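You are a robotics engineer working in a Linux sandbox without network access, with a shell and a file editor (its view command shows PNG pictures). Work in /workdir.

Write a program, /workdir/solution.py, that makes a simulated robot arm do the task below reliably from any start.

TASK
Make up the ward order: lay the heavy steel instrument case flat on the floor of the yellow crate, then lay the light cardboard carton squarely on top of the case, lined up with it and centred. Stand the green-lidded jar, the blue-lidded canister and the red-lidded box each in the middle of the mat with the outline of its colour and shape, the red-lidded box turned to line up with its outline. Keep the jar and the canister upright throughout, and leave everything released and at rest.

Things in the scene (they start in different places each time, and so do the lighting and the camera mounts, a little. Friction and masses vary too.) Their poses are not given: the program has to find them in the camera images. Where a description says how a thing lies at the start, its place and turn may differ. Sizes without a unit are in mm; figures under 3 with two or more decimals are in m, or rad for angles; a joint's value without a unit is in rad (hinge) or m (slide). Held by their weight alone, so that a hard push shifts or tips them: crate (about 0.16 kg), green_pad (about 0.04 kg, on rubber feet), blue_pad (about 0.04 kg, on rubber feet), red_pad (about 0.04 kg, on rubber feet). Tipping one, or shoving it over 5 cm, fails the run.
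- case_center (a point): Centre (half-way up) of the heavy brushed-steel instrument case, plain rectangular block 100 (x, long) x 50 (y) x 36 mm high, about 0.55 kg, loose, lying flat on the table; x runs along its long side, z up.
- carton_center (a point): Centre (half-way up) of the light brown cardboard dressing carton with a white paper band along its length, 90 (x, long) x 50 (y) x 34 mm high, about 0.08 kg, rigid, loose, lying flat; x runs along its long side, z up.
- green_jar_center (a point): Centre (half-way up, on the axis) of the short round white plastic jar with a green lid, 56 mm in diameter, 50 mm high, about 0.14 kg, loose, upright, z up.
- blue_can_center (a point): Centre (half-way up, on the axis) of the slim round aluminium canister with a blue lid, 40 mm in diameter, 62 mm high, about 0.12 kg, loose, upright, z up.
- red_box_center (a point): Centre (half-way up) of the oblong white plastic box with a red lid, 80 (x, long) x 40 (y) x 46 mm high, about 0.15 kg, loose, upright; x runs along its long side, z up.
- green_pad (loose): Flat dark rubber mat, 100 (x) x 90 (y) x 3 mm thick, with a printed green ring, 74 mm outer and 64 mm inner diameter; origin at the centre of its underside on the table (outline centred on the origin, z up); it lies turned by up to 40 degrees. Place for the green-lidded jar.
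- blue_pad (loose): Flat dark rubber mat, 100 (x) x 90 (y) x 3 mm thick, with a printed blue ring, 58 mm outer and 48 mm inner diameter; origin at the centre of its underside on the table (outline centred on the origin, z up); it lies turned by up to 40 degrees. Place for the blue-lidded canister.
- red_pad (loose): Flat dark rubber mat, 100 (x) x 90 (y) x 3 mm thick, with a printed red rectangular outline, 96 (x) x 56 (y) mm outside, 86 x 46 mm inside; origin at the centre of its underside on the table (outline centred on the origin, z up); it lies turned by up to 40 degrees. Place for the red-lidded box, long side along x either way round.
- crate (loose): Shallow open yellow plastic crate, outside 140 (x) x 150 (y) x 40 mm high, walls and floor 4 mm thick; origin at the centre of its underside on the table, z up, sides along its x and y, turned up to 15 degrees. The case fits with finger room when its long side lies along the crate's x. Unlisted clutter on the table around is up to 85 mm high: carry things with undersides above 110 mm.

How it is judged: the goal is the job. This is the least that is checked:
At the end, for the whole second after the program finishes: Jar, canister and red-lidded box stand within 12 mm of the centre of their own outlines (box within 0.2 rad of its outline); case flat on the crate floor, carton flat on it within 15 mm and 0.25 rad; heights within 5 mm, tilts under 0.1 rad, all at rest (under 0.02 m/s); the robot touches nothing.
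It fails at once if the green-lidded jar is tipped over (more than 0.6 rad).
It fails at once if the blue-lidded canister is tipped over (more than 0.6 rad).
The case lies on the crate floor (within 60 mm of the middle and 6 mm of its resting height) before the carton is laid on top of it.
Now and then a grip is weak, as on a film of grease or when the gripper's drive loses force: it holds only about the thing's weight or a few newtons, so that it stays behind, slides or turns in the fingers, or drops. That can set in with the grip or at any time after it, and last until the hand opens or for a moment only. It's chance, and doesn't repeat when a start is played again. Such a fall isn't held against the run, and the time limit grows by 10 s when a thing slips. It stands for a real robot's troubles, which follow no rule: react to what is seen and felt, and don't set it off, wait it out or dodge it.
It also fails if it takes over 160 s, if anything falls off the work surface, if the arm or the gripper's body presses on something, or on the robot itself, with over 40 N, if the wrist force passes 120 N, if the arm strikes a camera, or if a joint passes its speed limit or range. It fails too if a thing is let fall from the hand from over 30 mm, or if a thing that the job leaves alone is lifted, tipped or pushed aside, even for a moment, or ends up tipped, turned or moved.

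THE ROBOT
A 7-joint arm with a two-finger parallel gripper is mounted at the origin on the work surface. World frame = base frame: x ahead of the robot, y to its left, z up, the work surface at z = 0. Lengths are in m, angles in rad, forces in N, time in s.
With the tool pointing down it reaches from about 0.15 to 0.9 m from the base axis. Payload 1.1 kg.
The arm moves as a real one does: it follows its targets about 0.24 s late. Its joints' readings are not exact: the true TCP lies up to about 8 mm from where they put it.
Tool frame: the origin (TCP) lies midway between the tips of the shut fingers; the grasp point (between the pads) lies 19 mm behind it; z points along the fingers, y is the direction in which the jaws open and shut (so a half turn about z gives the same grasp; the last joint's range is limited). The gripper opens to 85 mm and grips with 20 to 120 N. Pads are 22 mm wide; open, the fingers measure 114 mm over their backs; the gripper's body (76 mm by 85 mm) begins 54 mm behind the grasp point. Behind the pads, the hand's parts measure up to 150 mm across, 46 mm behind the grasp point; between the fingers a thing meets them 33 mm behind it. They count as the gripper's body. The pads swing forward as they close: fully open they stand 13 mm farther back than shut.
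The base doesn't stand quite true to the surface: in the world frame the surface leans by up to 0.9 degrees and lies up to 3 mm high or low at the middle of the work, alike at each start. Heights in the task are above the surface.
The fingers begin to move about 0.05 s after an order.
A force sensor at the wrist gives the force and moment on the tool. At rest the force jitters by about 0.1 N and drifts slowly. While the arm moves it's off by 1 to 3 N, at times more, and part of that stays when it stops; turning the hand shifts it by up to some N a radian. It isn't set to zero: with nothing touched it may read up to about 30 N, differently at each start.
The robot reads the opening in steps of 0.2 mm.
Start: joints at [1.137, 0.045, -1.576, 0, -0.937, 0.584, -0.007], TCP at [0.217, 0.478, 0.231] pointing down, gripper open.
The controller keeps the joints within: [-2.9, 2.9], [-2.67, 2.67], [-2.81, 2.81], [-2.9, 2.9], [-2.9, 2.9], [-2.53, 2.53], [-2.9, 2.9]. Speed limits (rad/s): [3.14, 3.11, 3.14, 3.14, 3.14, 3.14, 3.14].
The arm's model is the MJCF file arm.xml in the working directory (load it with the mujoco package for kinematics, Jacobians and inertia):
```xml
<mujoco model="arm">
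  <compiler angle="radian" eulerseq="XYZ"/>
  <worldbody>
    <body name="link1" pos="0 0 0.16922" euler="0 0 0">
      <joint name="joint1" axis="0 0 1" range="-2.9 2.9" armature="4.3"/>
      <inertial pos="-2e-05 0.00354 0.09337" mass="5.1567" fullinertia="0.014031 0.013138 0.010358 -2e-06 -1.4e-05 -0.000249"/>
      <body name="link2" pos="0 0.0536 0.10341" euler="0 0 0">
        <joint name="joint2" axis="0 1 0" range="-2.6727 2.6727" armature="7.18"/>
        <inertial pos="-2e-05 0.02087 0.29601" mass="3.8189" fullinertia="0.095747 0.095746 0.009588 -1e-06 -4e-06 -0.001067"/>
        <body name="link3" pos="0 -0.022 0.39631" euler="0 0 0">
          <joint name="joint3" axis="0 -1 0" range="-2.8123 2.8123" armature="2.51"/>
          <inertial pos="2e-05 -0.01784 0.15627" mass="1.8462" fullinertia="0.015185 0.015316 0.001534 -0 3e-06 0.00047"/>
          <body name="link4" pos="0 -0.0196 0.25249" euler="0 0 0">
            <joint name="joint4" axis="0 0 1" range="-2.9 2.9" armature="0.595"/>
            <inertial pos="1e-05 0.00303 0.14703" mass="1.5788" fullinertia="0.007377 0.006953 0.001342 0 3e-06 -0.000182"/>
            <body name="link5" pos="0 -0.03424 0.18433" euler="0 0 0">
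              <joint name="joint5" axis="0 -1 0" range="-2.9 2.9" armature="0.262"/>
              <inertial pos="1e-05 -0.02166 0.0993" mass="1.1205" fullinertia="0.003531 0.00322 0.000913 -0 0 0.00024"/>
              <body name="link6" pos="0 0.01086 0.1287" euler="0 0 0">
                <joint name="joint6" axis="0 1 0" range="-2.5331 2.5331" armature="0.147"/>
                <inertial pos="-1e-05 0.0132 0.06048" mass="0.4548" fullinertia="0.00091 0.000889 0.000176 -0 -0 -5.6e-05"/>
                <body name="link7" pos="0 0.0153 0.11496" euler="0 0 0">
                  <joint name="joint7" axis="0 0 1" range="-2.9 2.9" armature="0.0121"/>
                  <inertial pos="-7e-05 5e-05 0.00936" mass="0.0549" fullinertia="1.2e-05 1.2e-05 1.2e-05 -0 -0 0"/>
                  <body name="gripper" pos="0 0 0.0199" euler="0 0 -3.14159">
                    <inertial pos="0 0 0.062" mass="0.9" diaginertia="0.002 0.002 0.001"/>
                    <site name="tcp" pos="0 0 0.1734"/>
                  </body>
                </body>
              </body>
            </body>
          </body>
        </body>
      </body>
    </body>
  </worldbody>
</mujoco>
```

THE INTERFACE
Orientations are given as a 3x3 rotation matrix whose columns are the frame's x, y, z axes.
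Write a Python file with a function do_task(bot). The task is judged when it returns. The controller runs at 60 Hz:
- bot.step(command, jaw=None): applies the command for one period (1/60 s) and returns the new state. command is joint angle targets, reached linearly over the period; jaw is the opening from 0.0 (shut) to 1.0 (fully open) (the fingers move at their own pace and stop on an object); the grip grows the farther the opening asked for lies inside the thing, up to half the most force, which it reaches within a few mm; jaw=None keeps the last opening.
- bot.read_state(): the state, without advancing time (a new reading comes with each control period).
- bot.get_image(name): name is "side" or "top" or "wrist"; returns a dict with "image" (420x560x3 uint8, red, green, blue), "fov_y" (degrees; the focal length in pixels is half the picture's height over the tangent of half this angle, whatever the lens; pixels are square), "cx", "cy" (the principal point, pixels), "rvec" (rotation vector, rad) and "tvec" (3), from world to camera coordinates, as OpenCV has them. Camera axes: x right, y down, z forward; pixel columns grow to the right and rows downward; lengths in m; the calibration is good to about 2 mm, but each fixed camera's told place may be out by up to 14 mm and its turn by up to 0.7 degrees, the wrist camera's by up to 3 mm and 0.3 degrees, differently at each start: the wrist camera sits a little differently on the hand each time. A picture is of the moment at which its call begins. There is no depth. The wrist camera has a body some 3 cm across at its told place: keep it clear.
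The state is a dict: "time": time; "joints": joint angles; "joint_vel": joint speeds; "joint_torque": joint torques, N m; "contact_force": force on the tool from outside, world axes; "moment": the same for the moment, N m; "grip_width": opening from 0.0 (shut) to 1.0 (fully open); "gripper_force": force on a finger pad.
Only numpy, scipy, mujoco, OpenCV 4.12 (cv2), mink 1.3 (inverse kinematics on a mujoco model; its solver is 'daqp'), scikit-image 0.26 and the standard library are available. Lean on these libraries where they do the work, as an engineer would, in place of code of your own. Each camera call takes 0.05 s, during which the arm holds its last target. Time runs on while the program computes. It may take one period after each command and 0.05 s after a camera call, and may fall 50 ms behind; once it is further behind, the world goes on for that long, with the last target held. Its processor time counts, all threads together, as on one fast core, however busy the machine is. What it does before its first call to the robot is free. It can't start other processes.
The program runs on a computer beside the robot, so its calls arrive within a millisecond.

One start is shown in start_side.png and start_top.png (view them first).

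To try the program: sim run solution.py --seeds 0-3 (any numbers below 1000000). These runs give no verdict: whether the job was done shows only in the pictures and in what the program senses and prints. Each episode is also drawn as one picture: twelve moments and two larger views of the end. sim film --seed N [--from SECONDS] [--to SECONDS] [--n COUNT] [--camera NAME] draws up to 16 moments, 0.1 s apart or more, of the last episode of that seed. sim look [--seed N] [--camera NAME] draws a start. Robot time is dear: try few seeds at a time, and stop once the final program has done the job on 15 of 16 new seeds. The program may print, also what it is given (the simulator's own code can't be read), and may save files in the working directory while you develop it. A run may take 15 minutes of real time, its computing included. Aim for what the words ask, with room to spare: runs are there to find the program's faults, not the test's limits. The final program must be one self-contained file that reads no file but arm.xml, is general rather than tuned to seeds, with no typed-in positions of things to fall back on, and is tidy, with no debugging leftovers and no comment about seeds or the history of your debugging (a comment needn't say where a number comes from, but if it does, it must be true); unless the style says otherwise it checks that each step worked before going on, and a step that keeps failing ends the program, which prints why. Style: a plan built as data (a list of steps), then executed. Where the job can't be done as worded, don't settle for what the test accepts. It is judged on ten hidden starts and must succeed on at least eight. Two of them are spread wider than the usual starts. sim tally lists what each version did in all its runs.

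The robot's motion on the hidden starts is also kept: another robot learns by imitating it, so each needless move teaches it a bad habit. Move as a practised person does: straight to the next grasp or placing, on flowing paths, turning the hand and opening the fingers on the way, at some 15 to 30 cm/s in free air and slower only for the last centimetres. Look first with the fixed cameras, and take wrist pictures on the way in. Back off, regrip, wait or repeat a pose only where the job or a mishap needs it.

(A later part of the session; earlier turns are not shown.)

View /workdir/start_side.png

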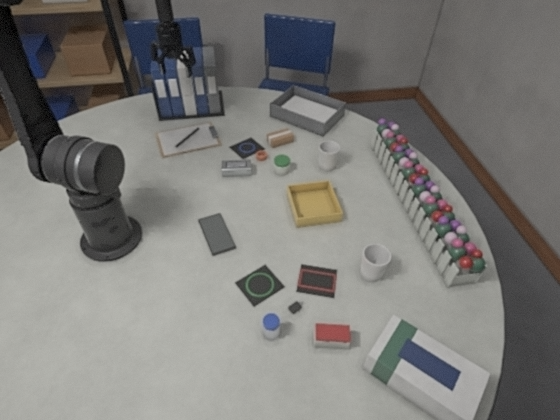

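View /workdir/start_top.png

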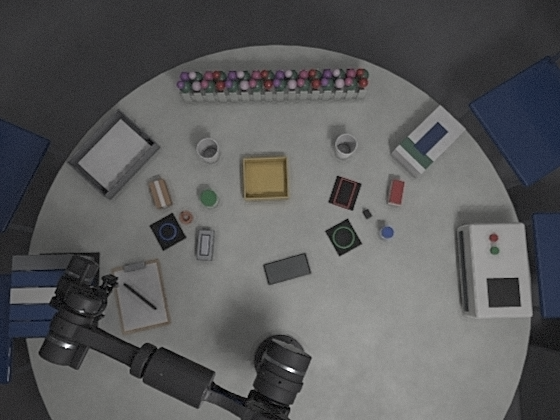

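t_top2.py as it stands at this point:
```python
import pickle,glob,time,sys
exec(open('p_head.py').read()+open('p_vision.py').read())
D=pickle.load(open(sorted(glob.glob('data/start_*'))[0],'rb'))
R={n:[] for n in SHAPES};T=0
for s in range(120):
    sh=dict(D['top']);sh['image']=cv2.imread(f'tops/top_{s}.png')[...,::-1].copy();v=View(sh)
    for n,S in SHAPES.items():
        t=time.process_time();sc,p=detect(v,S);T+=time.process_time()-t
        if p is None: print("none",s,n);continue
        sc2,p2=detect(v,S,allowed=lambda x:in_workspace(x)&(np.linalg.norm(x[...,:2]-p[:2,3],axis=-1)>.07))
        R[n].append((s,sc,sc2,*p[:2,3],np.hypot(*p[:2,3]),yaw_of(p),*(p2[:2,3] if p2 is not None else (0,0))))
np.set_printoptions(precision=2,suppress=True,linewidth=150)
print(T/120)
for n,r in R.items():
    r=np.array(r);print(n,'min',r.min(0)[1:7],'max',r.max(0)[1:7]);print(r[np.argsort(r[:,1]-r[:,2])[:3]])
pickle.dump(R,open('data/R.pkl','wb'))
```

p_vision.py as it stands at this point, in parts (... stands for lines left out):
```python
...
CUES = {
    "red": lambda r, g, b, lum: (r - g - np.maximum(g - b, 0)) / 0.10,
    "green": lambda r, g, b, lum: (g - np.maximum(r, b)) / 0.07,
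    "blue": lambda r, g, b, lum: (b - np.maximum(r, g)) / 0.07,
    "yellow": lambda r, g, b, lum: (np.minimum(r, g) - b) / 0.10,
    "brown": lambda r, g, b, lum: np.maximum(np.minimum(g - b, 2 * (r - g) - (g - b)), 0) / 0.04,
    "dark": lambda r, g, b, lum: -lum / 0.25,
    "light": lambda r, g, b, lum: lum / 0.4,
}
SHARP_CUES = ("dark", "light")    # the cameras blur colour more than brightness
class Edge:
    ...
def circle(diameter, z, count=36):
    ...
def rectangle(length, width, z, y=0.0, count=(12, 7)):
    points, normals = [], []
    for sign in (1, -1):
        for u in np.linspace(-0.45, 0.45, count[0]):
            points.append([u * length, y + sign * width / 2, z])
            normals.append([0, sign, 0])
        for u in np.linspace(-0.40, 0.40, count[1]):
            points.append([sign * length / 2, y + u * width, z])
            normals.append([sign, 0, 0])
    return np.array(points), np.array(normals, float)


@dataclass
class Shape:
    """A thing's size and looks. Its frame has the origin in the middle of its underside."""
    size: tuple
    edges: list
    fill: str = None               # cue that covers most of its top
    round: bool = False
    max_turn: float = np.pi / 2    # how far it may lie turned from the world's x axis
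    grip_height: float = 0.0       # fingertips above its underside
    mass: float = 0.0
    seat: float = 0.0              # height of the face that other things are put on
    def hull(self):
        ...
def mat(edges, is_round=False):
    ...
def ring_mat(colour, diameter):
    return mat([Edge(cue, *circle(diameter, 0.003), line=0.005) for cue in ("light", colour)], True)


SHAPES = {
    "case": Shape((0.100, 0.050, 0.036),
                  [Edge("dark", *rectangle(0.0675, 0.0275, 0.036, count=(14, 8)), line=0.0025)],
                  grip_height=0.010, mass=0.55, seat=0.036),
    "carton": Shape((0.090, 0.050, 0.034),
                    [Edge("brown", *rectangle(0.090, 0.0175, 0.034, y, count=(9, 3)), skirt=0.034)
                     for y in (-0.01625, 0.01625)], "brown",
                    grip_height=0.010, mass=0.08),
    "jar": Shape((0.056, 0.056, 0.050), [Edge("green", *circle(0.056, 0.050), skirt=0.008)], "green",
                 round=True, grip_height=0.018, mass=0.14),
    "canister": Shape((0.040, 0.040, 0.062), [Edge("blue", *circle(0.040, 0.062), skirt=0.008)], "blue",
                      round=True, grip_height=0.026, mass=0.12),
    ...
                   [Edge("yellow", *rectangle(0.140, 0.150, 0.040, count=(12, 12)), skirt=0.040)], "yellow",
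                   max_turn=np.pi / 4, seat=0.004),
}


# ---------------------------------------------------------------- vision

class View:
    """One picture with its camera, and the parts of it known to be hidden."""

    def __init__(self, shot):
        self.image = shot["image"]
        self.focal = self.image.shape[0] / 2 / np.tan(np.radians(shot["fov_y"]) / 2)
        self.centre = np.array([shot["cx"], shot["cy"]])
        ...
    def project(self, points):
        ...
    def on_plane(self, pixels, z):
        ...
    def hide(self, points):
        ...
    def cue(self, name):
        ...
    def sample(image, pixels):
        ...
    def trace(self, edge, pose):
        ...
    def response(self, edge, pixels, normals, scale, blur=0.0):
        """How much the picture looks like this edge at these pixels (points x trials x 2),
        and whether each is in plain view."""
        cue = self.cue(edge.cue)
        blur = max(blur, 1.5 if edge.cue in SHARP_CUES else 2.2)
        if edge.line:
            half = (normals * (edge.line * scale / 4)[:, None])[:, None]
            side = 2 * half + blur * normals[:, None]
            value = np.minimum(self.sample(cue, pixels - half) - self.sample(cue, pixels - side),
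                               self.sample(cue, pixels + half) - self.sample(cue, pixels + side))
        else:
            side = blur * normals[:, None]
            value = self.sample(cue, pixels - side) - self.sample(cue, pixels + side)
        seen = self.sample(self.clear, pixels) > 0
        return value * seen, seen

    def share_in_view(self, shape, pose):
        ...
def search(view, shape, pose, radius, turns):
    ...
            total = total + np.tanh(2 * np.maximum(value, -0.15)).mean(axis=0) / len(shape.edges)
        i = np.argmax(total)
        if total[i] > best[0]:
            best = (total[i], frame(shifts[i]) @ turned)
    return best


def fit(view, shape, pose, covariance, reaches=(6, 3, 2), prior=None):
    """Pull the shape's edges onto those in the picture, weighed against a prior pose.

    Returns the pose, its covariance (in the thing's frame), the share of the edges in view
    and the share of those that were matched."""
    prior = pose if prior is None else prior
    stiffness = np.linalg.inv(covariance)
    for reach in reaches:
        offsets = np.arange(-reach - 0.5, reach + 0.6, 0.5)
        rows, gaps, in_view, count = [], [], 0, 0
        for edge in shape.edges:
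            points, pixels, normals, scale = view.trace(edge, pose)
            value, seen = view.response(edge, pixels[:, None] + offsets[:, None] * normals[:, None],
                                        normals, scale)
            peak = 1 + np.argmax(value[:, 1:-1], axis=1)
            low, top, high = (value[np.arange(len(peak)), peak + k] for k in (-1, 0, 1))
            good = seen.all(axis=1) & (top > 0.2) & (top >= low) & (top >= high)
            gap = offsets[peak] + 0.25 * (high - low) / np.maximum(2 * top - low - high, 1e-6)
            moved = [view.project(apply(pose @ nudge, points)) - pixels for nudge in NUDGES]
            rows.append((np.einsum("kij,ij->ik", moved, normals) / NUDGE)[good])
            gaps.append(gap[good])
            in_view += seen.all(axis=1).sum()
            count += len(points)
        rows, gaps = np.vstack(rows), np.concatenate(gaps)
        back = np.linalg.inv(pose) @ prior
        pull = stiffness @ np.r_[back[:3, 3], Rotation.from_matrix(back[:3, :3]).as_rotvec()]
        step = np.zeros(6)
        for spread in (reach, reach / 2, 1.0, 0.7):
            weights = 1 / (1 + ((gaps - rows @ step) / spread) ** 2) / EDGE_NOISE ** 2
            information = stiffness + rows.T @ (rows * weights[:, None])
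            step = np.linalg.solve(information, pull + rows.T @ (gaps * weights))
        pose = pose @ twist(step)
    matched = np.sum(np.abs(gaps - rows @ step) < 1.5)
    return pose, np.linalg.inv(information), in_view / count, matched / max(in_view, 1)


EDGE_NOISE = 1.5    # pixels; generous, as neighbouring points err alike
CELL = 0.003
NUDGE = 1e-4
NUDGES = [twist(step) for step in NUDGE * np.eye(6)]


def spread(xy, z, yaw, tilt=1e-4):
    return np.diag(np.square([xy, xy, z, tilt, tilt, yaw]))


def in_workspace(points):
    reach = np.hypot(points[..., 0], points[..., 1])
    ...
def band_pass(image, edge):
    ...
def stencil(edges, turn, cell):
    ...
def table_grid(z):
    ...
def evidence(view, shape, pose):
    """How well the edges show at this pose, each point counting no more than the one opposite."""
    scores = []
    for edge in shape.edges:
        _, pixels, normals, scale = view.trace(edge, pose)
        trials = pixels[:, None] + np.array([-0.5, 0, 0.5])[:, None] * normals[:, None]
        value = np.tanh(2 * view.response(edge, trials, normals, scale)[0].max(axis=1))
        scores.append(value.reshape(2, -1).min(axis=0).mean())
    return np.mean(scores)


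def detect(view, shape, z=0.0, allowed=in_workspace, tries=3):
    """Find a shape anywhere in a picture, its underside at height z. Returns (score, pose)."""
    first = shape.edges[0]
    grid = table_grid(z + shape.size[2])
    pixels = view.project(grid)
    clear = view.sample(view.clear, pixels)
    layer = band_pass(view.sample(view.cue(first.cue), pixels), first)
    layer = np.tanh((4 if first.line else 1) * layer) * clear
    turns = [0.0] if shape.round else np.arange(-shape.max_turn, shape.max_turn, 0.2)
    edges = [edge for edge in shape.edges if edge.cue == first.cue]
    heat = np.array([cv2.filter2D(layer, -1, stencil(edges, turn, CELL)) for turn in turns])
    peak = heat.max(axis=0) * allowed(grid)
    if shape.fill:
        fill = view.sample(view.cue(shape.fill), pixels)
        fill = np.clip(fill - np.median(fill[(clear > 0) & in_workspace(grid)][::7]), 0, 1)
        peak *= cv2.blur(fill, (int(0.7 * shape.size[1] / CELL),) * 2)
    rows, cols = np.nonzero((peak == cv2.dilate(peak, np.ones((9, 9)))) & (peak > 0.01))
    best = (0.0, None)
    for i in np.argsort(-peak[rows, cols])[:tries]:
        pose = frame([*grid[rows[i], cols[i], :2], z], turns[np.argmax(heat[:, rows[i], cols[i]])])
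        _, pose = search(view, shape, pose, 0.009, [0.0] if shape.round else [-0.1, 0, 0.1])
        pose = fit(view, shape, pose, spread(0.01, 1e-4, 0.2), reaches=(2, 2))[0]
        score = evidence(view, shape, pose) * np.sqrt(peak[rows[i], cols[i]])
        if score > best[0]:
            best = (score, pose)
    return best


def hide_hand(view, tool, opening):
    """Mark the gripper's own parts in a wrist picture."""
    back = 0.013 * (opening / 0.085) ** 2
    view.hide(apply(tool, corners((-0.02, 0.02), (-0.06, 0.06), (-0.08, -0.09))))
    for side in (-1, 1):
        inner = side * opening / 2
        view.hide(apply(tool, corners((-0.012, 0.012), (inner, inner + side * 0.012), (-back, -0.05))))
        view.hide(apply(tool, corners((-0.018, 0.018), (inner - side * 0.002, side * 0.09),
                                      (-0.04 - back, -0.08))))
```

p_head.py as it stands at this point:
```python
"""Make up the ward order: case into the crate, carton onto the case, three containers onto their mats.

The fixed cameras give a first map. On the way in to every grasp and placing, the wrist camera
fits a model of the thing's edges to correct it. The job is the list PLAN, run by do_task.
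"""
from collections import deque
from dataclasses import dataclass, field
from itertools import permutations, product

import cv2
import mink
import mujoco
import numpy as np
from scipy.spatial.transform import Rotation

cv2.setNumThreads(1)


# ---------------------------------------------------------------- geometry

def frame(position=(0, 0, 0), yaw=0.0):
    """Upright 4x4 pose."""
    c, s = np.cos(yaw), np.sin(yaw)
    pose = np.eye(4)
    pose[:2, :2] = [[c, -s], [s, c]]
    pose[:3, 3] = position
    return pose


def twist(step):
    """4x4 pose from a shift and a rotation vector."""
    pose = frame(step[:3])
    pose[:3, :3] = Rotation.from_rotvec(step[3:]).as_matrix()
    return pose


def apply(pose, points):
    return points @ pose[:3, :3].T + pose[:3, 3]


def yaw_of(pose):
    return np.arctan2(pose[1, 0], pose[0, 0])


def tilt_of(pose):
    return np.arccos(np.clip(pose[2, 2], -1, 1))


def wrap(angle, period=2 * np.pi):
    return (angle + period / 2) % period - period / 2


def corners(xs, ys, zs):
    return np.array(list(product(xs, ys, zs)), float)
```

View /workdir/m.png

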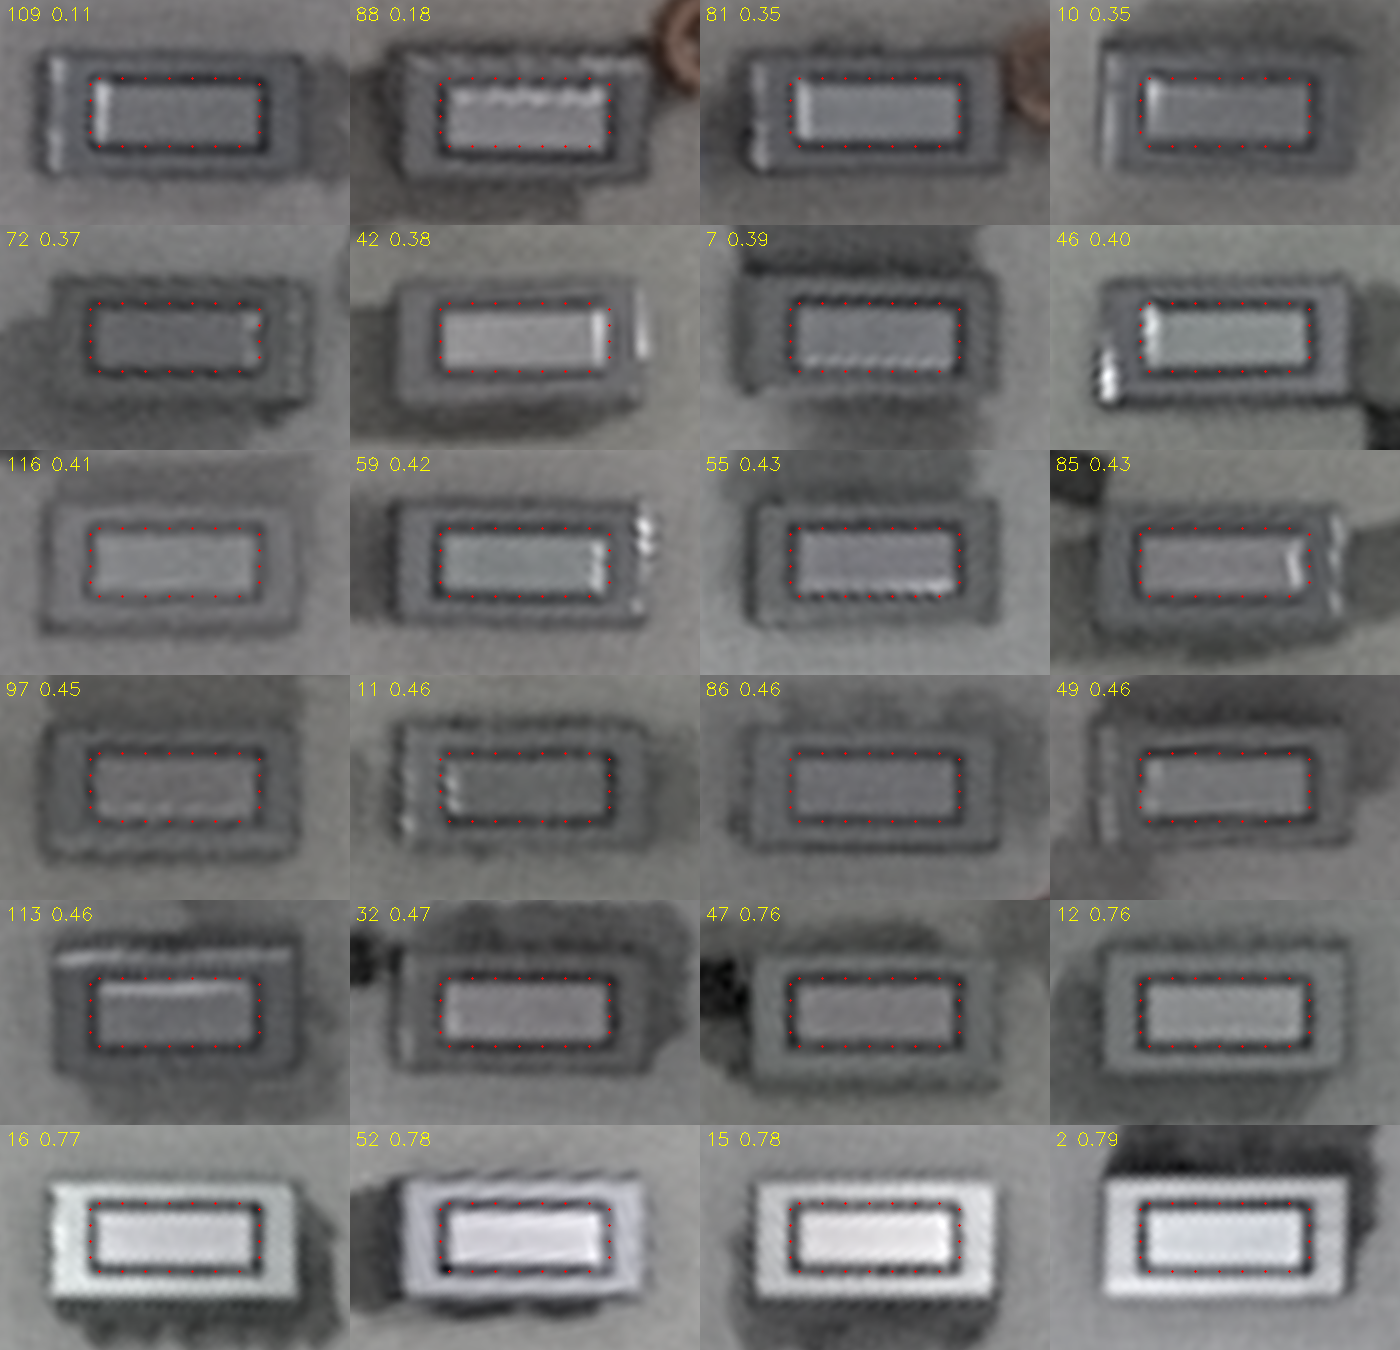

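```bash
cd /workdir; python - <<'E'
s=open('p_vision.py').read()
s=s.replace('tries=3','tries=8').replace('[-0.5, 0, 0.5]','[-0.7, 0, 0.7]').replace('search(view, shape, pose, 0.009,','search(view, shape, pose, 0.005 if first.line else 0.009,')
s=s.replace('''            value = np.minimum(self.sample(cue, pixels - half) - self.sample(cue, pixels - side),
                               self.sample(cue, pixels + half) - self.sample(cue, pixels + side))
''','''            inner = self.sample(cue, pixels - half) - self.sample(cue, pixels - side)
            outer = self.sample(cue, pixels + half) - self.sample(cue, pixels + side)
            value = 0.8 * np.minimum(inner, outer) + 0.2 * np.maximum(inner, outer)
''')
s=s.replace('''[:tries]:
''','''[:tries]:
        if np.sqrt(peak[rows[i], cols[i]]) < best[0]:
            break
''')
open('p_vision.py','w').write(s)
E
OPENBLAS_NUM_THREADS=1 python t_top2.py | grep -A3 -E "^(0|case|red mat|canister|none)"
cat > t_cl.py <<'E'
import pickle,glob,time,sys
exec(open('p_head.py').read()+open('p_vision.py').read())
D=pickle.load(open(sorted(glob.glob('data/start_*'))[0],'rb'))
o=[]
for s in (1,2,6,21,71,19,10,33,115):
    sh=dict(D['top']);sh['image']=cv2.imread(f'tops/top_{s}.png')[...,::-1].copy();v=View(sh)
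    px=v.project(table_grid(.06));L=v.sample(v.cue('dark'),px)
    k=np.ones((5,5),np.uint8)
    th=np.maximum(cv2.morphologyEx(L,cv2.MORPH_TOPHAT,k),cv2.morphologyEx(L,cv2.MORPH_BLACKHAT,k))
    M=cv2.blur((th>.35).astype(np.float32),(5,5))>.3
    I=cv2.remap(sh['image'][...,::-1].copy(),px.astype(np.float32),None,1);I[M,2]=220;o.append(cv2.resize(I,None,fx=1.4,fy=1.4))
cv2.imwrite('m.png',np.vstack([np.hstack(o[i:i+3]) for i in range(0,9,3)]))
E
python t_cl.py
```

View /workdir/m.png

```text
0.6319513841333335
case min [ 0.44  0.14  0.26 -0.52  0.38 -1.62] max [0.8  0.49 0.66 0.53 0.72 1.46]
[[32.    0.58  0.49  0.62 -0.14  0.64 -0.91  0.42  0.45]
 [24.    0.63  0.48  0.46 -0.43  0.63  0.27  0.5   0.45]
 [42.    0.52  0.36  0.46 -0.31  0.56  0.    0.35  0.52]]
--
canister min [ 0.3   0.01  0.3  -0.47  0.41  0.  ] max [0.55 0.23 0.67 0.51 0.73 0.  ]
[[21.    0.36  0.23  0.58  0.3   0.66  0.    0.68 -0.46]
 [19.    0.45  0.23  0.5  -0.33  0.6   0.    0.67 -0.46]
 [98.    0.36  0.12  0.48 -0.23  0.53  0.    0.67 -0.48]]
--
red mat min [ 0.28  0.05  0.28 -0.48  0.4  -0.7 ] max [0.51 0.14 0.68 0.54 0.73 0.68]
[[71.    0.28  0.07  0.46 -0.32  0.56 -0.08  0.48  0.22]
 [32.    0.32  0.08  0.42  0.45  0.61  0.24  0.69  0.26]
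 [24.    0.31  0.08  0.5   0.46  0.68  0.22  0.39  0.18]]
```

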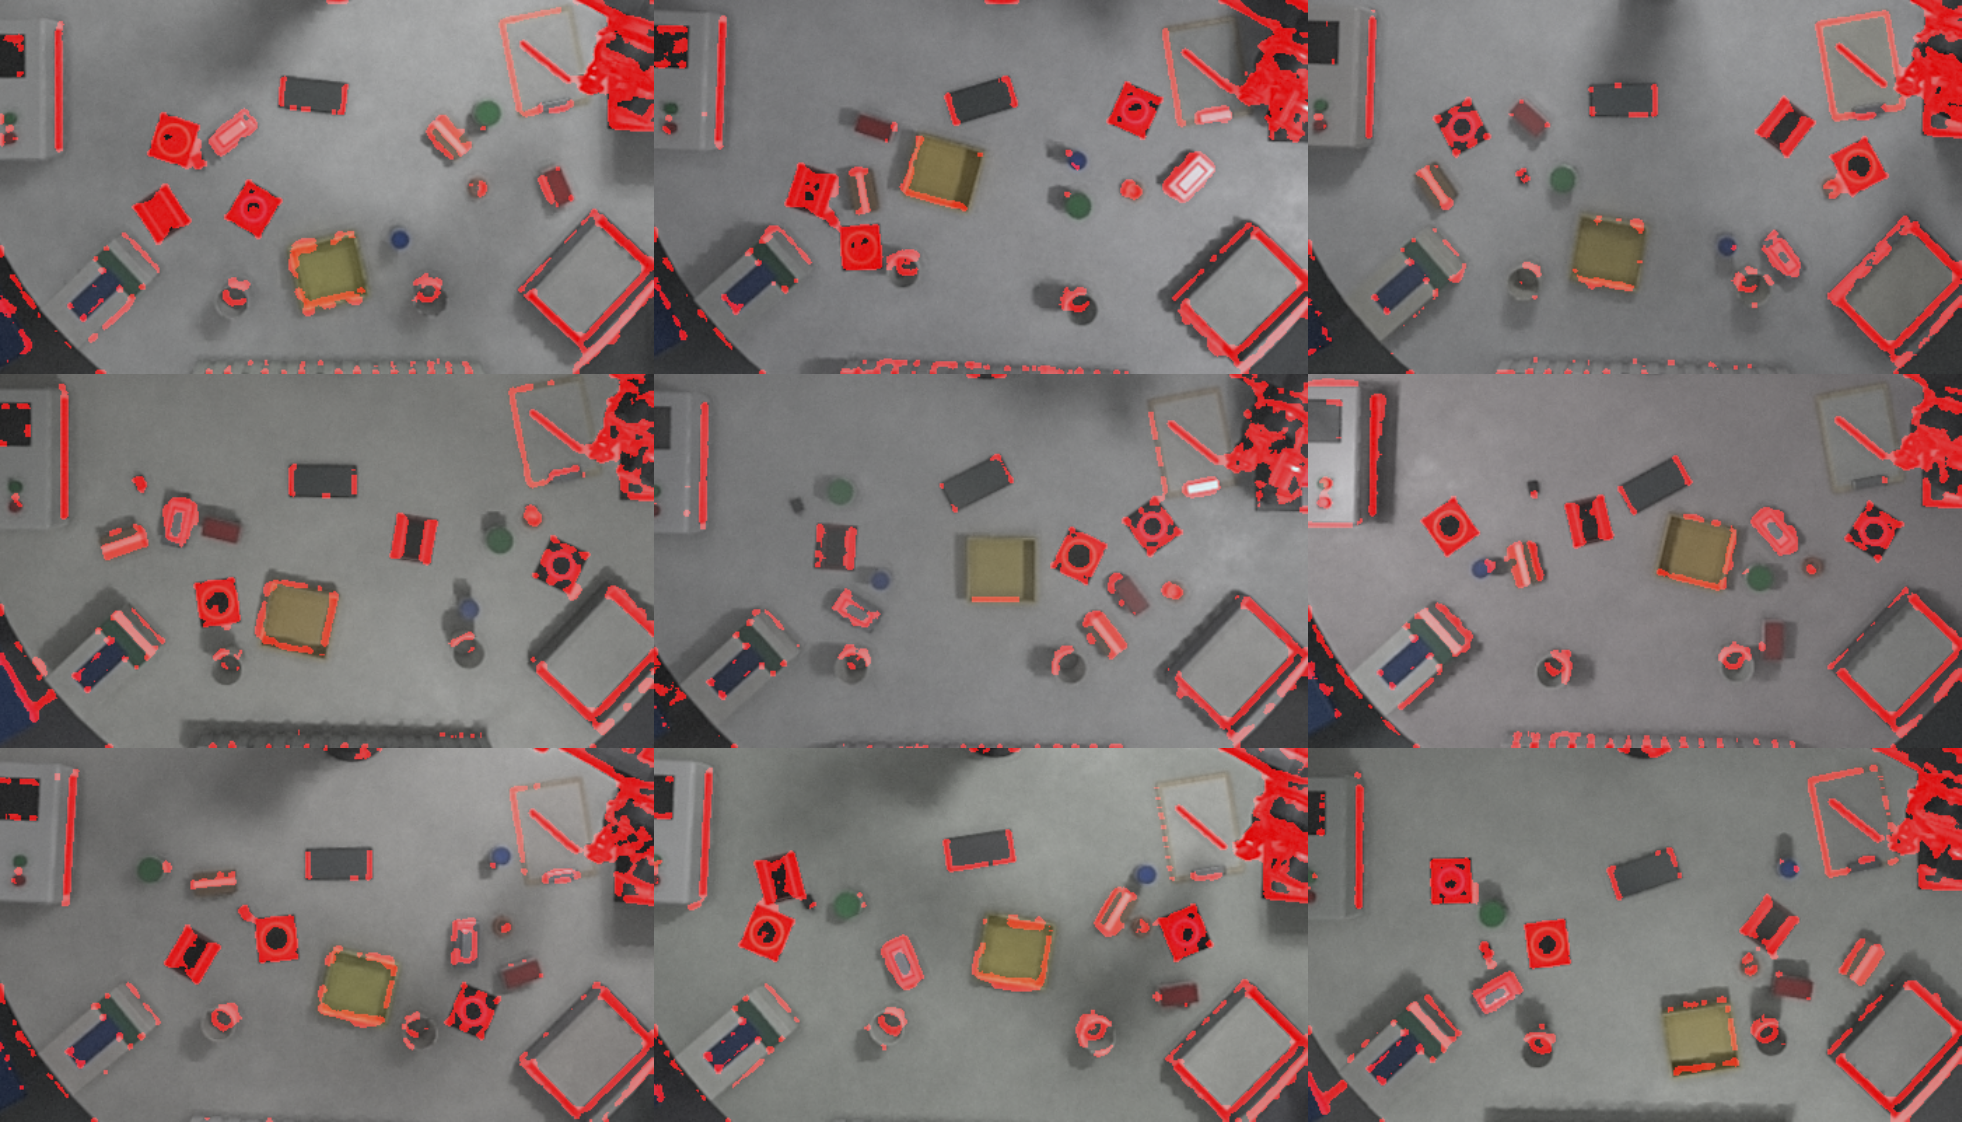

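```bash
cd /workdir; python - <<'E'
s=open('p_vision.py').read()
i=s.index('def hide_hand(')
s=s[:i]+'''def hide_hand(view, hand, opening):
    """Mark the gripper's own parts in a wrist picture."""
    back = 0.013 * (opening / JAW_SPAN) ** 2
    view.hide(apply(hand, corners((-0.02, 0.02), (-0.06, 0.06), (0.08, 0.09))))
    for side in (-1, 1):
        inner = side * opening / 2
        view.hide(apply(hand, corners((-0.012, 0.012), (inner, inner + side * 0.012), (back, 0.05))))
        view.hide(apply(hand, corners((-0.018, 0.018), (inner, side * 0.09), (0.04 + back, 0.08))))


def clutter_points(view, known):
    """Places (x, y) where a picture shows rims and thin parts that belong to none of the known
    (shape, pose) pairs. Shadows have no such parts."""
    for shape, pose in known:
        view.hide(apply(pose, shape.hull()))
    grid = table_grid(0.05)
    pixels = view.project(grid)
    dark, window = view.sample(view.cue("dark"), pixels), np.ones((5, 5), np.uint8)
    thin = np.maximum(*(cv2.morphologyEx(dark, op, window) for op in (cv2.MORPH_TOPHAT, cv2.MORPH_BLACKHAT)))
    thin = (thin > 0.25) * view.sample(view.clear, pixels).astype(np.float32)
    return grid[cv2.blur(thin, (5, 5)) > 0.35][:, :2]


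'''
s=s.replace('''def fit(view''','''def fit(view''')
i=s.index('EDGE_NOISE = ');j=s.index('def spread(')
consts=s[i:j];s=s[:i]+s[j:]
s=s.replace('class View:',consts+'class View:')
s=s.replace('grip_height=0.018','grip_height=0.020').replace('grip_height=0.026','grip_height=0.028')
open('p_vision.py','w').write(s)
h=open('p_head.py').read()
h=h.replace('cv2.setNumThreads(1)\n','''cv2.setNumThreads(1)

DT = 1 / 60
JAW_SPAN = 0.085
CLEARANCE = 0.135       # height of the lowest carried point in free travel
MAX_TWIST = 2.35        # most turn of the hand against the arm's own heading
ATTEMPTS = 4


class StepFailed(Exception):
    """A step did not work this time; it may be tried again."""


class GiveUp(Exception):
    """The job cannot be carried on."""
''')
open('p_head.py','w').write(h)
E
cat > p_rest.py <<'E'
# ---------------------------------------------------------------- the map of the table

@dataclass
class Thing:
    name: str
    shape: Shape
    pose: np.ndarray
    covariance: np.ndarray = field(default_factory=lambda: spread(0.02, 0.007, 0.05))
    mapped: np.ndarray = None    # where a fixed camera put it, until the wrist camera has seen it

    @property
    def xy(self):
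        return self.pose[:2, 3]

    @property
    def sighted(self):
        return self.mapped is None


class Scene:
    """Where things are: first from the fixed cameras, then corrected by the wrist camera."""

    SURVEY_ORDER = ("crate", "box", "carton", "green mat", "blue mat", "red mat", "jar", "canister", "case")

    def __init__(self, bot):
        self.things = {}
        self.fixes = []    # (place by the top camera, place by the wrist camera)
        top, side = View(bot.get_image("top")), View(bot.get_image("side"))
        for name in self.SURVEY_ORDER:
            for view in (top, side):
                score, pose = detect(view, SHAPES[name], allowed=self.vacant)
                if score > SHAPES[name].min_score:
                    break
            else:
                raise GiveUp(f"the fixed cameras do not show the {name}")
            self.things[name] = Thing(name, SHAPES[name], pose, mapped=pose[:3, 3].copy())
        self.clutter = clutter_points(top, [(t.shape, t.pose) for t in self.things.values()])

    def __getitem__(self, name):
        return self.things[name]

    def vacant(self, points):
        free = in_workspace(points)
        for thing in self.things.values():
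            free &= np.linalg.norm(points[..., :2] - thing.xy, axis=-1) > 0.5 * thing.shape.size[1] + 0.012
        return free

    def correction(self, xy):
        """What to add to a place from the top camera, going by the nearest things seen up close."""
        if not self.fixes:
            return np.zeros(3)
        coarse, fine = np.array(self.fixes).transpose(1, 0, 2)
        weights = 1 / (0.1 ** 2 + np.sum((coarse[:, :2] - xy) ** 2, axis=1))
        return weights @ (fine - coarse) / weights.sum()

    def observe(self, view, thing):
        """Correct a thing's pose from a wrist picture. Returns whether that worked."""
        if view.share_in_view(thing.shape, thing.pose) < (0.25 if thing.sighted else 0.45):
            return False
        prior = thing.covariance + spread(0.002, 0.001, 0.005)
        radius = np.clip(2.5 * np.sqrt(max(prior[0, 0], prior[1, 1])), 0.006, 0.045)
        turns = [-0.12, 0, 0.12] if prior[5, 5] > 0.06 ** 2 and not thing.shape.round else [0.0]
        start = search(view, thing.shape, thing.pose, radius, turns)[1]
        pose, covariance, in_view, matched = fit(view, thing.shape, start, prior, prior=thing.pose)
        if matched < 0.75 or in_view < 0.2 or max(covariance[0, 0], covariance[1, 1]) > 0.003 ** 2:
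            return False
        thing.pose, thing.covariance = pose, covariance
        if not thing.sighted:
            self.fixes.append((thing.mapped, pose[:3, 3].copy()))
            thing.mapped = None
            for other in self.things.values():
                if not other.sighted:
                    other.pose[:3, 3] = other.mapped + self.correction(other.mapped[:2])
                    other.covariance = spread(0.01, 0.005, 0.05)
        return True

    def observe_in_passing(self, view):
        """Take the chance to fix one thing that the wrist camera has not seen yet."""
        for thing in self.things.values():
            if not thing.sighted and view.share_in_view(thing.shape, thing.pose) > 0.95:
                self.observe(view, thing)
                return

    def crowding(self, thing, xy, yaws):
        """For each turn of the hand, how near the open fingers round a thing at xy come to
        anything else: 0 with room to spare, 1 when touching."""
        points = [self.clutter + self.correction(xy)[:2]]
        for other in self.things.values():
            length, width, height = other.shape.size
            if other is not thing and height > thing.shape.grip_height:
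                outline = circle(width, 0) if other.shape.round else rectangle(length, width, 0)
                points.append(apply(other.pose, outline[0])[:, :2])
        points = np.vstack(points) - xy
        inner = opening_for(thing.shape) / 2
        along = np.abs(points @ [np.cos(yaws), np.sin(yaws)]) - 0.016
        across = np.abs(np.abs(points @ [-np.sin(yaws), np.cos(yaws)]) - inner - 0.015) - 0.015
        room = np.hypot(np.maximum(along, 0), np.maximum(across, 0)).min(axis=0)
        return np.clip(1 - room / 0.03, 0, 1)


def opening_for(shape):
    return shape.size[1] + 0.022


# ---------------------------------------------------------------- motion

FLIP = np.diag([1.0, -1.0, -1.0, 1.0])    # between the tool frame and the upright "hand" frame


def glide(gap, velocity, top_speed, acceleration, end_speed=0.0):
    """Next velocity for closing a gap with limited speed and acceleration."""
    distance = np.linalg.norm(gap)
    brake = 0.85 * acceleration
    speed = min(top_speed, distance / (2 * DT) + end_speed,
                np.sqrt(2 * brake * distance + end_speed ** 2 + (brake * DT) ** 2) - brake * DT)
    change = gap * speed / max(distance, 1e-9) - velocity
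    return velocity + change * min(1, acceleration * DT / max(np.linalg.norm(change), 1e-9))


class Arm:
    """Steers the down-pointing hand smoothly towards a goal (x, y, z, yaw) that may change at any time."""

    SPEED, ACCELERATION = 0.28, 0.9
    TURN_RADIUS = 0.14      # a turn counts as a travel of this many metres per radian
    CREEP = 0.02            # speed when feeling for a surface
    SMOOTHING = 8           # periods over which the path is averaged
    LEAD = 0.10             # seconds of the arm's lag that the command makes up for

    def __init__(self, bot):
        self.bot = bot
        model = mujoco.MjModel.from_xml_path("arm.xml")
        self.commanded, self.measured = mink.Configuration(model), mink.Configuration(model)
        self.reach = mink.FrameTask("tcp", "site", position_cost=1.0, orientation_cost=0.5)
        self.posture = mink.PostureTask(model, cost=[1e-4, 5e-3, 5e-3, 3e-2, 5e-3, 5e-3, 1e-4])
        self.limits = [mink.ConfigurationLimit(model)]
        self.forces = deque(maxlen=16)
        self.take(bot.read_state())
        self.commanded.update(self.state["joints"])
        self.posture.set_target(self.state["joints"].copy())
        self.point = np.r_[self.hand[:3, 3], yaw_of(self.hand)]
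        self.goal = self.point.copy()
        self.velocity = np.zeros(4)
        self.recent = deque([np.r_[self.point, self.velocity]] * self.SMOOTHING, self.SMOOTHING)
        self.creep_below = -np.inf
        self.opening = JAW_SPAN
        self.ahead = 0    # periods by which the path is ahead of the clock

    def take(self, state):
        self.state = state
        self.time = state["time"]
        self.width = state["grip_width"] * JAW_SPAN
        self.forces.append(state["contact_force"])
        self.measured.update(state["joints"])
        self.hand = self.measured.get_transform_frame_to_world("tcp", "site").as_matrix() @ FLIP

    def advance(self):
        """Move the planned point on by one period."""
        gap, scale = self.goal - self.point, np.array([1, 1, self.TURN_RADIUS])
        level = [0, 1, 3]
        self.velocity[level] = glide(gap[level] * scale, self.velocity[level] * scale,
                                     self.SPEED, self.ACCELERATION) / scale
        top_speed = self.SPEED - 0.03
        if gap[2] < 0:
            room = max(self.point[2] - self.creep_below, 0)
            top_speed = min(top_speed, np.sqrt(self.CREEP ** 2 + 1.3 * self.ACCELERATION * room))
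        self.velocity[2:3] = glide(gap[2:3], self.velocity[2:3], top_speed, self.ACCELERATION)
        self.point = self.point + self.velocity * DT
        self.recent.append(np.r_[self.point, self.velocity])

    def tick(self, extra=0):
        """Command one period, with the path put `extra` periods ahead of the clock."""
        for _ in range(max(1 + extra - self.ahead, 0)):
            self.advance()
        self.ahead = max(extra, self.ahead - 1)
        smooth = np.mean(self.recent, axis=0)
        aim = smooth[:4] + self.LEAD * smooth[4:]
        self.reach.set_target(mink.SE3.from_matrix(frame(aim[:3], aim[3]) @ FLIP))
        for _ in range(2):
            change = mink.solve_ik(self.commanded, [self.reach, self.posture], DT, "daqp",
                                   damping=1e-5, limits=self.limits)
            self.commanded.integrate_inplace(change, DT)
        self.take(self.bot.step(self.commanded.q.copy(), self.opening / JAW_SPAN))

    def picture(self):
        """A wrist picture on the move, and the hand's pose in it. The arm's target is held
        meanwhile, so it is set ahead before and catches up after."""
        self.tick(extra=2)
        view, hand = View(self.bot.get_image("wrist")), self.hand
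        hide_hand(view, hand, self.width)
        self.ahead -= 3
        return view, hand

    def halt_descent(self):
        """Stop at the height the hand has now."""
        self.point[2] = self.goal[2] = self.hand[2, 3]
        self.velocity[2] = 0
        for entry in self.recent:
            entry[2], entry[6] = self.point[2], 0

    def push(self):
        """How much the upward force on the hand has just risen."""
        upward = np.array(self.forces)[:, 2]
        return upward[-2:].mean() - np.median(upward[:8])

    def level_gap(self):
        """Way still to go across the table, turning included."""
        gap = self.goal - self.point
        return np.hypot(np.linalg.norm(gap[:2]), self.TURN_RADIUS * gap[3])

    def run_until(self, done, timeout):
        """Keep moving until done() holds. Returns whether it did in time."""
        end = self.time + timeout
        while not done():
            if self.time > end:
                return False
            self.tick()
        return True


def hand_yaws(xy, yaw=None):
    """Turns of the hand that are possible at xy: those in line with `yaw`, or all."""
    heading = np.arctan2(xy[1], xy[0])
    if yaw is None:
        return heading + np.linspace(-MAX_TWIST, MAX_TWIST, 61)
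    twists = wrap(yaw - heading, np.pi) + np.array([-np.pi, 0, np.pi])
    return heading + twists[np.abs(twists) < MAX_TWIST]


# ---------------------------------------------------------------- skills

class Worker:
    """Picks, places and checks, with the cameras and the force sensor in the loop."""

    LOOK_INTERVAL = 0.3
    TOUCH = 4.0       # rise in force that means the carried thing has landed
    BUMP = 10.0       # rise in force that means the fingers have met something

    def __init__(self, arm, scene):
        self.arm, self.scene = arm, scene
        self.held = None       # the thing in the hand
        self.in_hand = None    # and its pose there

    def choose_yaws(self, thing, base):
        """Turns of the hand for the grasp and the placing: little turning, and room for the fingers."""
        options = []
        for site in (thing, base):
            yaws = hand_yaws(site.xy, None if thing.shape.round else yaw_of(site.pose))
            cost = 0.15 * (yaws - np.arctan2(site.xy[1], site.xy[0])) ** 2
            if thing.shape.round:
                cost += 6 * self.scene.crowding(thing, site.xy, yaws) ** 2
            options.append((yaws, cost))
        (first, first_cost), (second, second_cost) = options
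        total = ((first_cost + np.abs(first - self.arm.point[3]))[:, None] + second_cost
                 + np.abs(second - first[:, None]))
        i, j = np.unravel_index(np.argmin(total), total.shape)
        return first[i], second[j]

    def hang(self):
        """How far the lowest carried point is below the fingertips."""
        return -apply(self.in_hand, self.held.shape.hull())[:, 2].min() if self.held else 0.0

    def look(self, site=None):
        """One wrist picture: follow the held thing, and correct the place the hand is going to."""
        view, hand = self.arm.picture()
        if self.held:
            self.track_held(view, hand)
            view.hide(apply(hand @ self.in_hand, self.held.shape.hull()))
        seen = site is not None and self.scene.observe(view, site)
        self.scene.observe_in_passing(view)
        return seen

    def track_held(self, view, hand):
        """Measure how the held thing sits between the fingers."""
        shape = self.held.shape
        expected = hand @ self.in_hand
        freedom = np.diag(np.square([0.006, 0.003, 0.005, 0.005, 0.05, 0.02]))
        pose, _, _, matched = fit(view, shape, expected, freedom, reaches=(12, 6, 3, 2))
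        if matched > 0.7:
            self.in_hand = np.linalg.inv(hand) @ pose

    def check_grip(self):
        if self.held and self.arm.width < self.held.shape.size[1] - 0.006:
            name, self.held = self.held.name, None
            raise StepFailed(f"the {name} slipped out of the fingers")

    def go_down_to(self, site, goal, opening=None):
        """Rise, cross over and come down on goal(), a hand pose that follows the site as wrist
        pictures correct it. With a thing in hand it ends on touching down."""
        arm = self.arm
        risen = descending = False
        next_look, sightings, misses = arm.time, 0, 0
        checked = self.held is None
        start_z, deadline = arm.hand[2, 3], arm.time + 12
        while arm.time < deadline:
            self.check_grip()
            target, cruise = goal(), CLEARANCE + self.hang()
            distance = np.linalg.norm(target[:2] - arm.hand[:2, 3])
            height = arm.hand[2, 3] - target[2]
            risen = risen or arm.point[2] > cruise - 0.04
            if risen:
                arm.goal[[0, 1, 3]] = target[[0, 1, 3]]
                if opening is not None:
                    arm.opening = opening
            descending = descending or (risen and site.sighted and arm.level_gap() < 0.04)
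            if not descending:
                arm.goal[2] = max(cruise, min(arm.point[2], cruise + 0.2 * (arm.level_gap() - 0.1)))
            elif self.held:
                arm.goal[2], arm.creep_below = target[2] - 0.010, target[2] + 0.007
                if height < 0.03 and arm.push() > self.TOUCH:
                    arm.halt_descent()
                    return
                if height < -0.009:
                    return
            else:
                arm.goal[2], arm.creep_below = target[2], -np.inf
                if height < 0.003:
                    return
            if descending and arm.push() > self.BUMP:
                arm.halt_descent()
                raise StepFailed(f"the hand met something above the {site.name}")

            near = risen and distance < 0.13 and height > 0.045
            if not checked and arm.hand[2, 3] > start_z + 0.03:
                checked = True
                self.look()
            elif near and arm.time >= next_look:
                next_look = arm.time + self.LOOK_INTERVAL
                if self.look(site):
                    sightings += 1
                elif distance < 0.02 and not site.sighted:
                    misses += 1
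                    if misses > 3:
                        raise StepFailed(f"the wrist camera does not show the {site.name}")
            else:
                arm.tick()
        raise StepFailed(f"the hand did not get to the {site.name}")

    def pick(self, thing, yaw):
        arm, shape = self.arm, thing.shape

        def goal():
            turn = 0.0 if shape.round else wrap(yaw_of(thing.pose) - yaw, np.pi)
            return np.r_[thing.xy, thing.pose[2, 3] + shape.grip_height, yaw + turn]

        self.go_down_to(thing, goal, opening_for(shape))
        arm.opening = shape.size[1] - 0.012
        arm.run_until(lambda: arm.state["gripper_force"] > 25 or arm.width < shape.size[1] - 0.008, 0.8)
        if abs(arm.width - shape.size[1]) > 0.005:
            raise StepFailed(f"the fingers closed to {arm.width * 1000:.0f} mm, not on the {thing.name}")
        offset = (np.linalg.inv(arm.hand) @ thing.pose)[:3, 3]
        self.held, self.in_hand = thing, frame(offset)

    def place(self, base, yaw):
        arm, thing = self.arm, self.held

        def goal():
            turn = 0.0 if thing.shape.round else wrap(yaw_of(base.pose) - yaw_of(self.in_hand) - yaw, np.pi)
            middle = apply(self.in_hand, np.array([0, 0, thing.shape.size[2] / 2]))
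            offset = apply(frame(yaw=yaw + turn), middle)
            return np.r_[base.xy - offset[:2], base.pose[2, 3] + base.shape.seat + self.hang(), yaw + turn]

        self.go_down_to(base, goal)
        pose = arm.hand @ self.in_hand
        thing.pose = frame([*pose[:2, 3], base.pose[2, 3] + base.shape.seat], yaw_of(pose))
        thing.covariance = spread(0.005, 0.004, 0.05)
        self.let_go(thing)

    def let_go(self, thing):
        """Open the fingers and start upwards."""
        arm = self.arm
        self.held = None
        arm.opening = opening_for(thing.shape)
        arm.run_until(lambda: arm.width > thing.shape.size[1] + 0.008, 1.0)
        arm.goal[2] = CLEARANCE

    def check_placed(self, thing, base):
        """On the way up, see that the thing stands where it should."""
        arm = self.arm
        low = arm.hand[2, 3]
        arm.run_until(lambda: arm.hand[2, 3] > low + 0.015, 1.0)
        for _ in range(3):
            view, _ = arm.picture()
            if self.scene.observe(view, thing):
                break
            arm.run_until(lambda: False, 0.15)
        else:
            raise StepFailed(f"the {thing.name} is not where it was put")
        shift = np.linalg.norm(thing.xy - base.xy)
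        turn = 0.0 if thing.shape.round else abs(wrap(yaw_of(thing.pose) - yaw_of(base.pose), np.pi))
        rise = thing.pose[2, 3] - base.pose[2, 3] - base.shape.seat
        print(f"{arm.time:5.1f} s: {thing.name} on the {base.name}, {shift * 1000:.1f} mm and "
              f"{turn:.2f} rad off, height {rise * 1000:+.1f} mm")
        if shift > 0.007 or turn > 0.1 or abs(rise) > 0.01:
            raise StepFailed(f"the {thing.name} is not squarely on the {base.name}")

    def put(self, step):
        thing, base = self.scene[step.thing], self.scene[step.onto]
        grasp_yaw, place_yaw = self.choose_yaws(thing, base)
        self.pick(thing, grasp_yaw)
        self.place(base, place_yaw)
        self.check_placed(thing, base)

    def finish(self):
        self.arm.goal[2] = CLEARANCE
        self.arm.run_until(lambda: self.arm.hand[2, 3] > CLEARANCE - 0.002, 2.0)


# ---------------------------------------------------------------- the plan

@dataclass(frozen=True)
class Put:
    thing: str
    onto: str


STACK = [Put("case", "crate"), Put("carton", "case")]
MATS = [Put("jar", "green mat"), Put("canister", "blue mat"), Put("box", "red mat")]


def make_plan(scene):
    """The stack first, then the containers in the order with the least empty travel."""
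    def empty_travel(steps):
        starts = ["crate"] + [step.onto for step in steps]
        return sum(np.linalg.norm(scene[start].xy - scene[step.thing].xy) for start, step in zip(starts, steps))

    return STACK + list(min(permutations(MATS), key=empty_travel))


def do_task(bot):
    arm = Arm(bot)
    scene = Scene(bot)
    worker = Worker(arm, scene)
    arm.take(bot.read_state())
    try:
        for step in make_plan(scene):
            worker.put(step)
    except StepFailed as e:
        print(arm.time, e)
        arm.run_until(lambda: False, 1.0)
    worker.finish()
E
python - <<'E'
s=open('/workdir/p_vision.py').read()
s=s.replace('''    mass: float = 0.0
''','''    min_score: float = 0.07        # least score that counts as finding it
''')
import re
s=s.replace('mass=0.55','min_score=0.3').replace(', mass=0.08',', min_score=0.04').replace(', mass=0.14','').replace('mass=0.12','min_score=0.2').replace('mass=0.15','min_score=0.15')
open('/workdir/p_vision.py','w').write(s)
E
cat > devtail.py <<'E'

import pickle as _pk, time as _tm
class _Rec:
    def __init__(s,bot): s.b=bot;s.log=[];s.ims=[];s.ev=[]
    def step(s,c,jaw=None):
        st=s.b.step(c,jaw);s.log.append((c,jaw,st));return st
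    def read_state(s): return s.b.read_state()
    def get_image(s,n):
        im=s.b.get_image(n);s.ims.append((n,im,s.log[-1][2] if s.log else None));return im
_do=do_task
def do_task(bot):
    r=_Rec(bot);o=Scene.observe;th=Worker.track_held;hd=Arm.halt_descent
    def obs(self,view,thing):
        p0=thing.pose.copy();ok=o(self,view,thing);r.ev.append(('obs',len(r.ims)-1,thing.name,ok,p0,thing.pose.copy(),thing.covariance.copy()));return ok
    def trk(self,view,hand):
        p0=self.in_hand.copy();x=th(self,view,hand);r.ev.append(('held',len(r.ims)-1,self.held.name,x,p0,self.in_hand.copy(),hand.copy()));return x
    def hal(self):
        r.ev.append(('halt',len(r.ims)-1,self.time,self.hand[2,3]-self.goal[2]-.010));hd(self)
    Scene.observe=obs;Worker.track_held=trk;Arm.halt_descent=hal
    try: _do(r)
    finally:
        Scene.observe=o;Worker.track_held=th;Arm.halt_descent=hd
        f=f'/workdir/data/run_{_tm.time_ns()%10**12}.pkl';_pk.dump((r.log,r.ims,r.ev),open(f,'wb'));print(f)
E
cat > build.sh <<'E'
cat p_head.py p_vision.py p_rest.py > solution.py; cat solution.py devtail.py > dev.py
E
cat > rep.py <<'E'
import sys,pickle,glob
exec(open('solution.py').read())
np.set_printoptions(precision=1,suppress=True,linewidth=170)
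f=sys.argv[1];log,ims,ev=pickle.load(open(f,'rb'))
m=mujoco.MjModel.from_xml_path('arm.xml');d=mujoco.MjData(m)
def fk(q):
    d.qpos[:]=q;mujoco.mj_kinematics(m,d);return d.site_xpos[0].copy()
t=np.array([s['time'] for _,_,s in log]);P=np.array([fk(s['joints']) for _,_,s in log])
dt=np.diff(t);print('gaps',[(round(a,2),round(b,3)) for a,b in zip(t[1:],dt) if b>.07])
out={}
for e in ev:
    if e[0]=='halt': print('   halt t=%.2f height %.1f'%(e[2],e[3]*1e3));continue
    n,im,st=ims[e[1]];v=View(im);I=out.setdefault(e[1],im['image'][...,::-1].copy())
    if e[0]=='obs':
        p=e[5];print(e[1],'%.2f'%st['time'],'z%.0f'%(fk(st['joints'])[2]*1e3),e[2],e[3],p[:3,3]*1e3,'d',(p-e[4])[:3,3]*1e3,'yaw %.3f'%yaw_of(p),np.sqrt(np.diag(e[6]))[:3]*1e3)
    else:
        p=e[6]@e[5];print(e[1],'%.2f'%st['time'],'     held',e[2],e[3],e[5][:3,3]*1e3,np.degrees(Rotation.from_matrix(e[5][:3,:3]).as_rotvec()))
    for ed in SHAPES[e[2]].edges:
        for q in v.trace(ed,p)[1]: cv2.circle(I,tuple(np.round(q).astype(int)),2,(255,255,0) if e[3] is not False else (0,0,255),-1)
    cv2.putText(I,f"{e[1]} {st['time']:.1f}",(5,25),0,.9,(0,255,255),2)
a,b=(int(sys.argv[2]),int(sys.argv[3])) if len(sys.argv)>2 else (0,999)
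L=[cv2.resize(I,None,fx=.5,fy=.5,interpolation=cv2.INTER_AREA) for k,I in out.items() if a<=k<=b]
while len(L)%7: L.append(L[0]*0)
cv2.imwrite('m.png',np.vstack([np.hstack(L[i:i+7]) for i in range(0,len(L),7)]))
W=2000;I=np.full((1000,W,3),255,np.uint8);X=(t/t[-1]*(W-1))
def pl(y,y0,k,c): cv2.polylines(I,[np.c_[X[:len(y)],y0-k*np.array(y)].astype(np.int32)],False,c,1);cv2.line(I,(0,y0),(W,y0),(200,200,200))
for s in range(int(t[-1])+1): cv2.putText(I,str(s),(int(s/t[-1]*W),995),0,.5,(0,0,0))
pl(np.linalg.norm(np.diff(P,axis=0),axis=1)/dt,220,500,(0,0,0));pl(P[:,2],450,1000,(255,0,0))
F=np.array([s['contact_force'] for _,_,s in log]);F-=F[0];pl(F[:,2],650,5,(0,0,255));pl(F[:,0],650,5,(0,180,0));pl(F[:,1],650,5,(200,150,0))
pl([s['grip_width']*85 for _,_,s in log],950,2,(0,0,0));pl([s['gripper_force'] for _,_,s in log],950,2,(0,0,255))
cv2.imwrite('g.png',I)
E
sh build.sh; sim run dev.py --seeds 0
```

```text
seed 0: ran (32.17 s, 0.78 s of it while the program computed)
  peaks (forces smoothed over 0.04 s; joint_speed as a share of its limit): {'wrist_N': 30.51, 'joint_speed': 0.63}
  printed:
      9.0 s: case on the crate, 2.4 mm and 0.01 rad off, height +5.7 mm
     15.8 s: carton on the case, 0.8 mm and 0.00 rad off, height -1.8 mm
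     23.4 s: jar on the green mat, 4.4 mm and 0.00 rad off, height +0.1 mm
    29.7833 the box is not where it was put
    /workdir/data/run_70280185180.pkl
seed 0 drawn, picture: /workdir/pics/film_5_0.png
1 run
```

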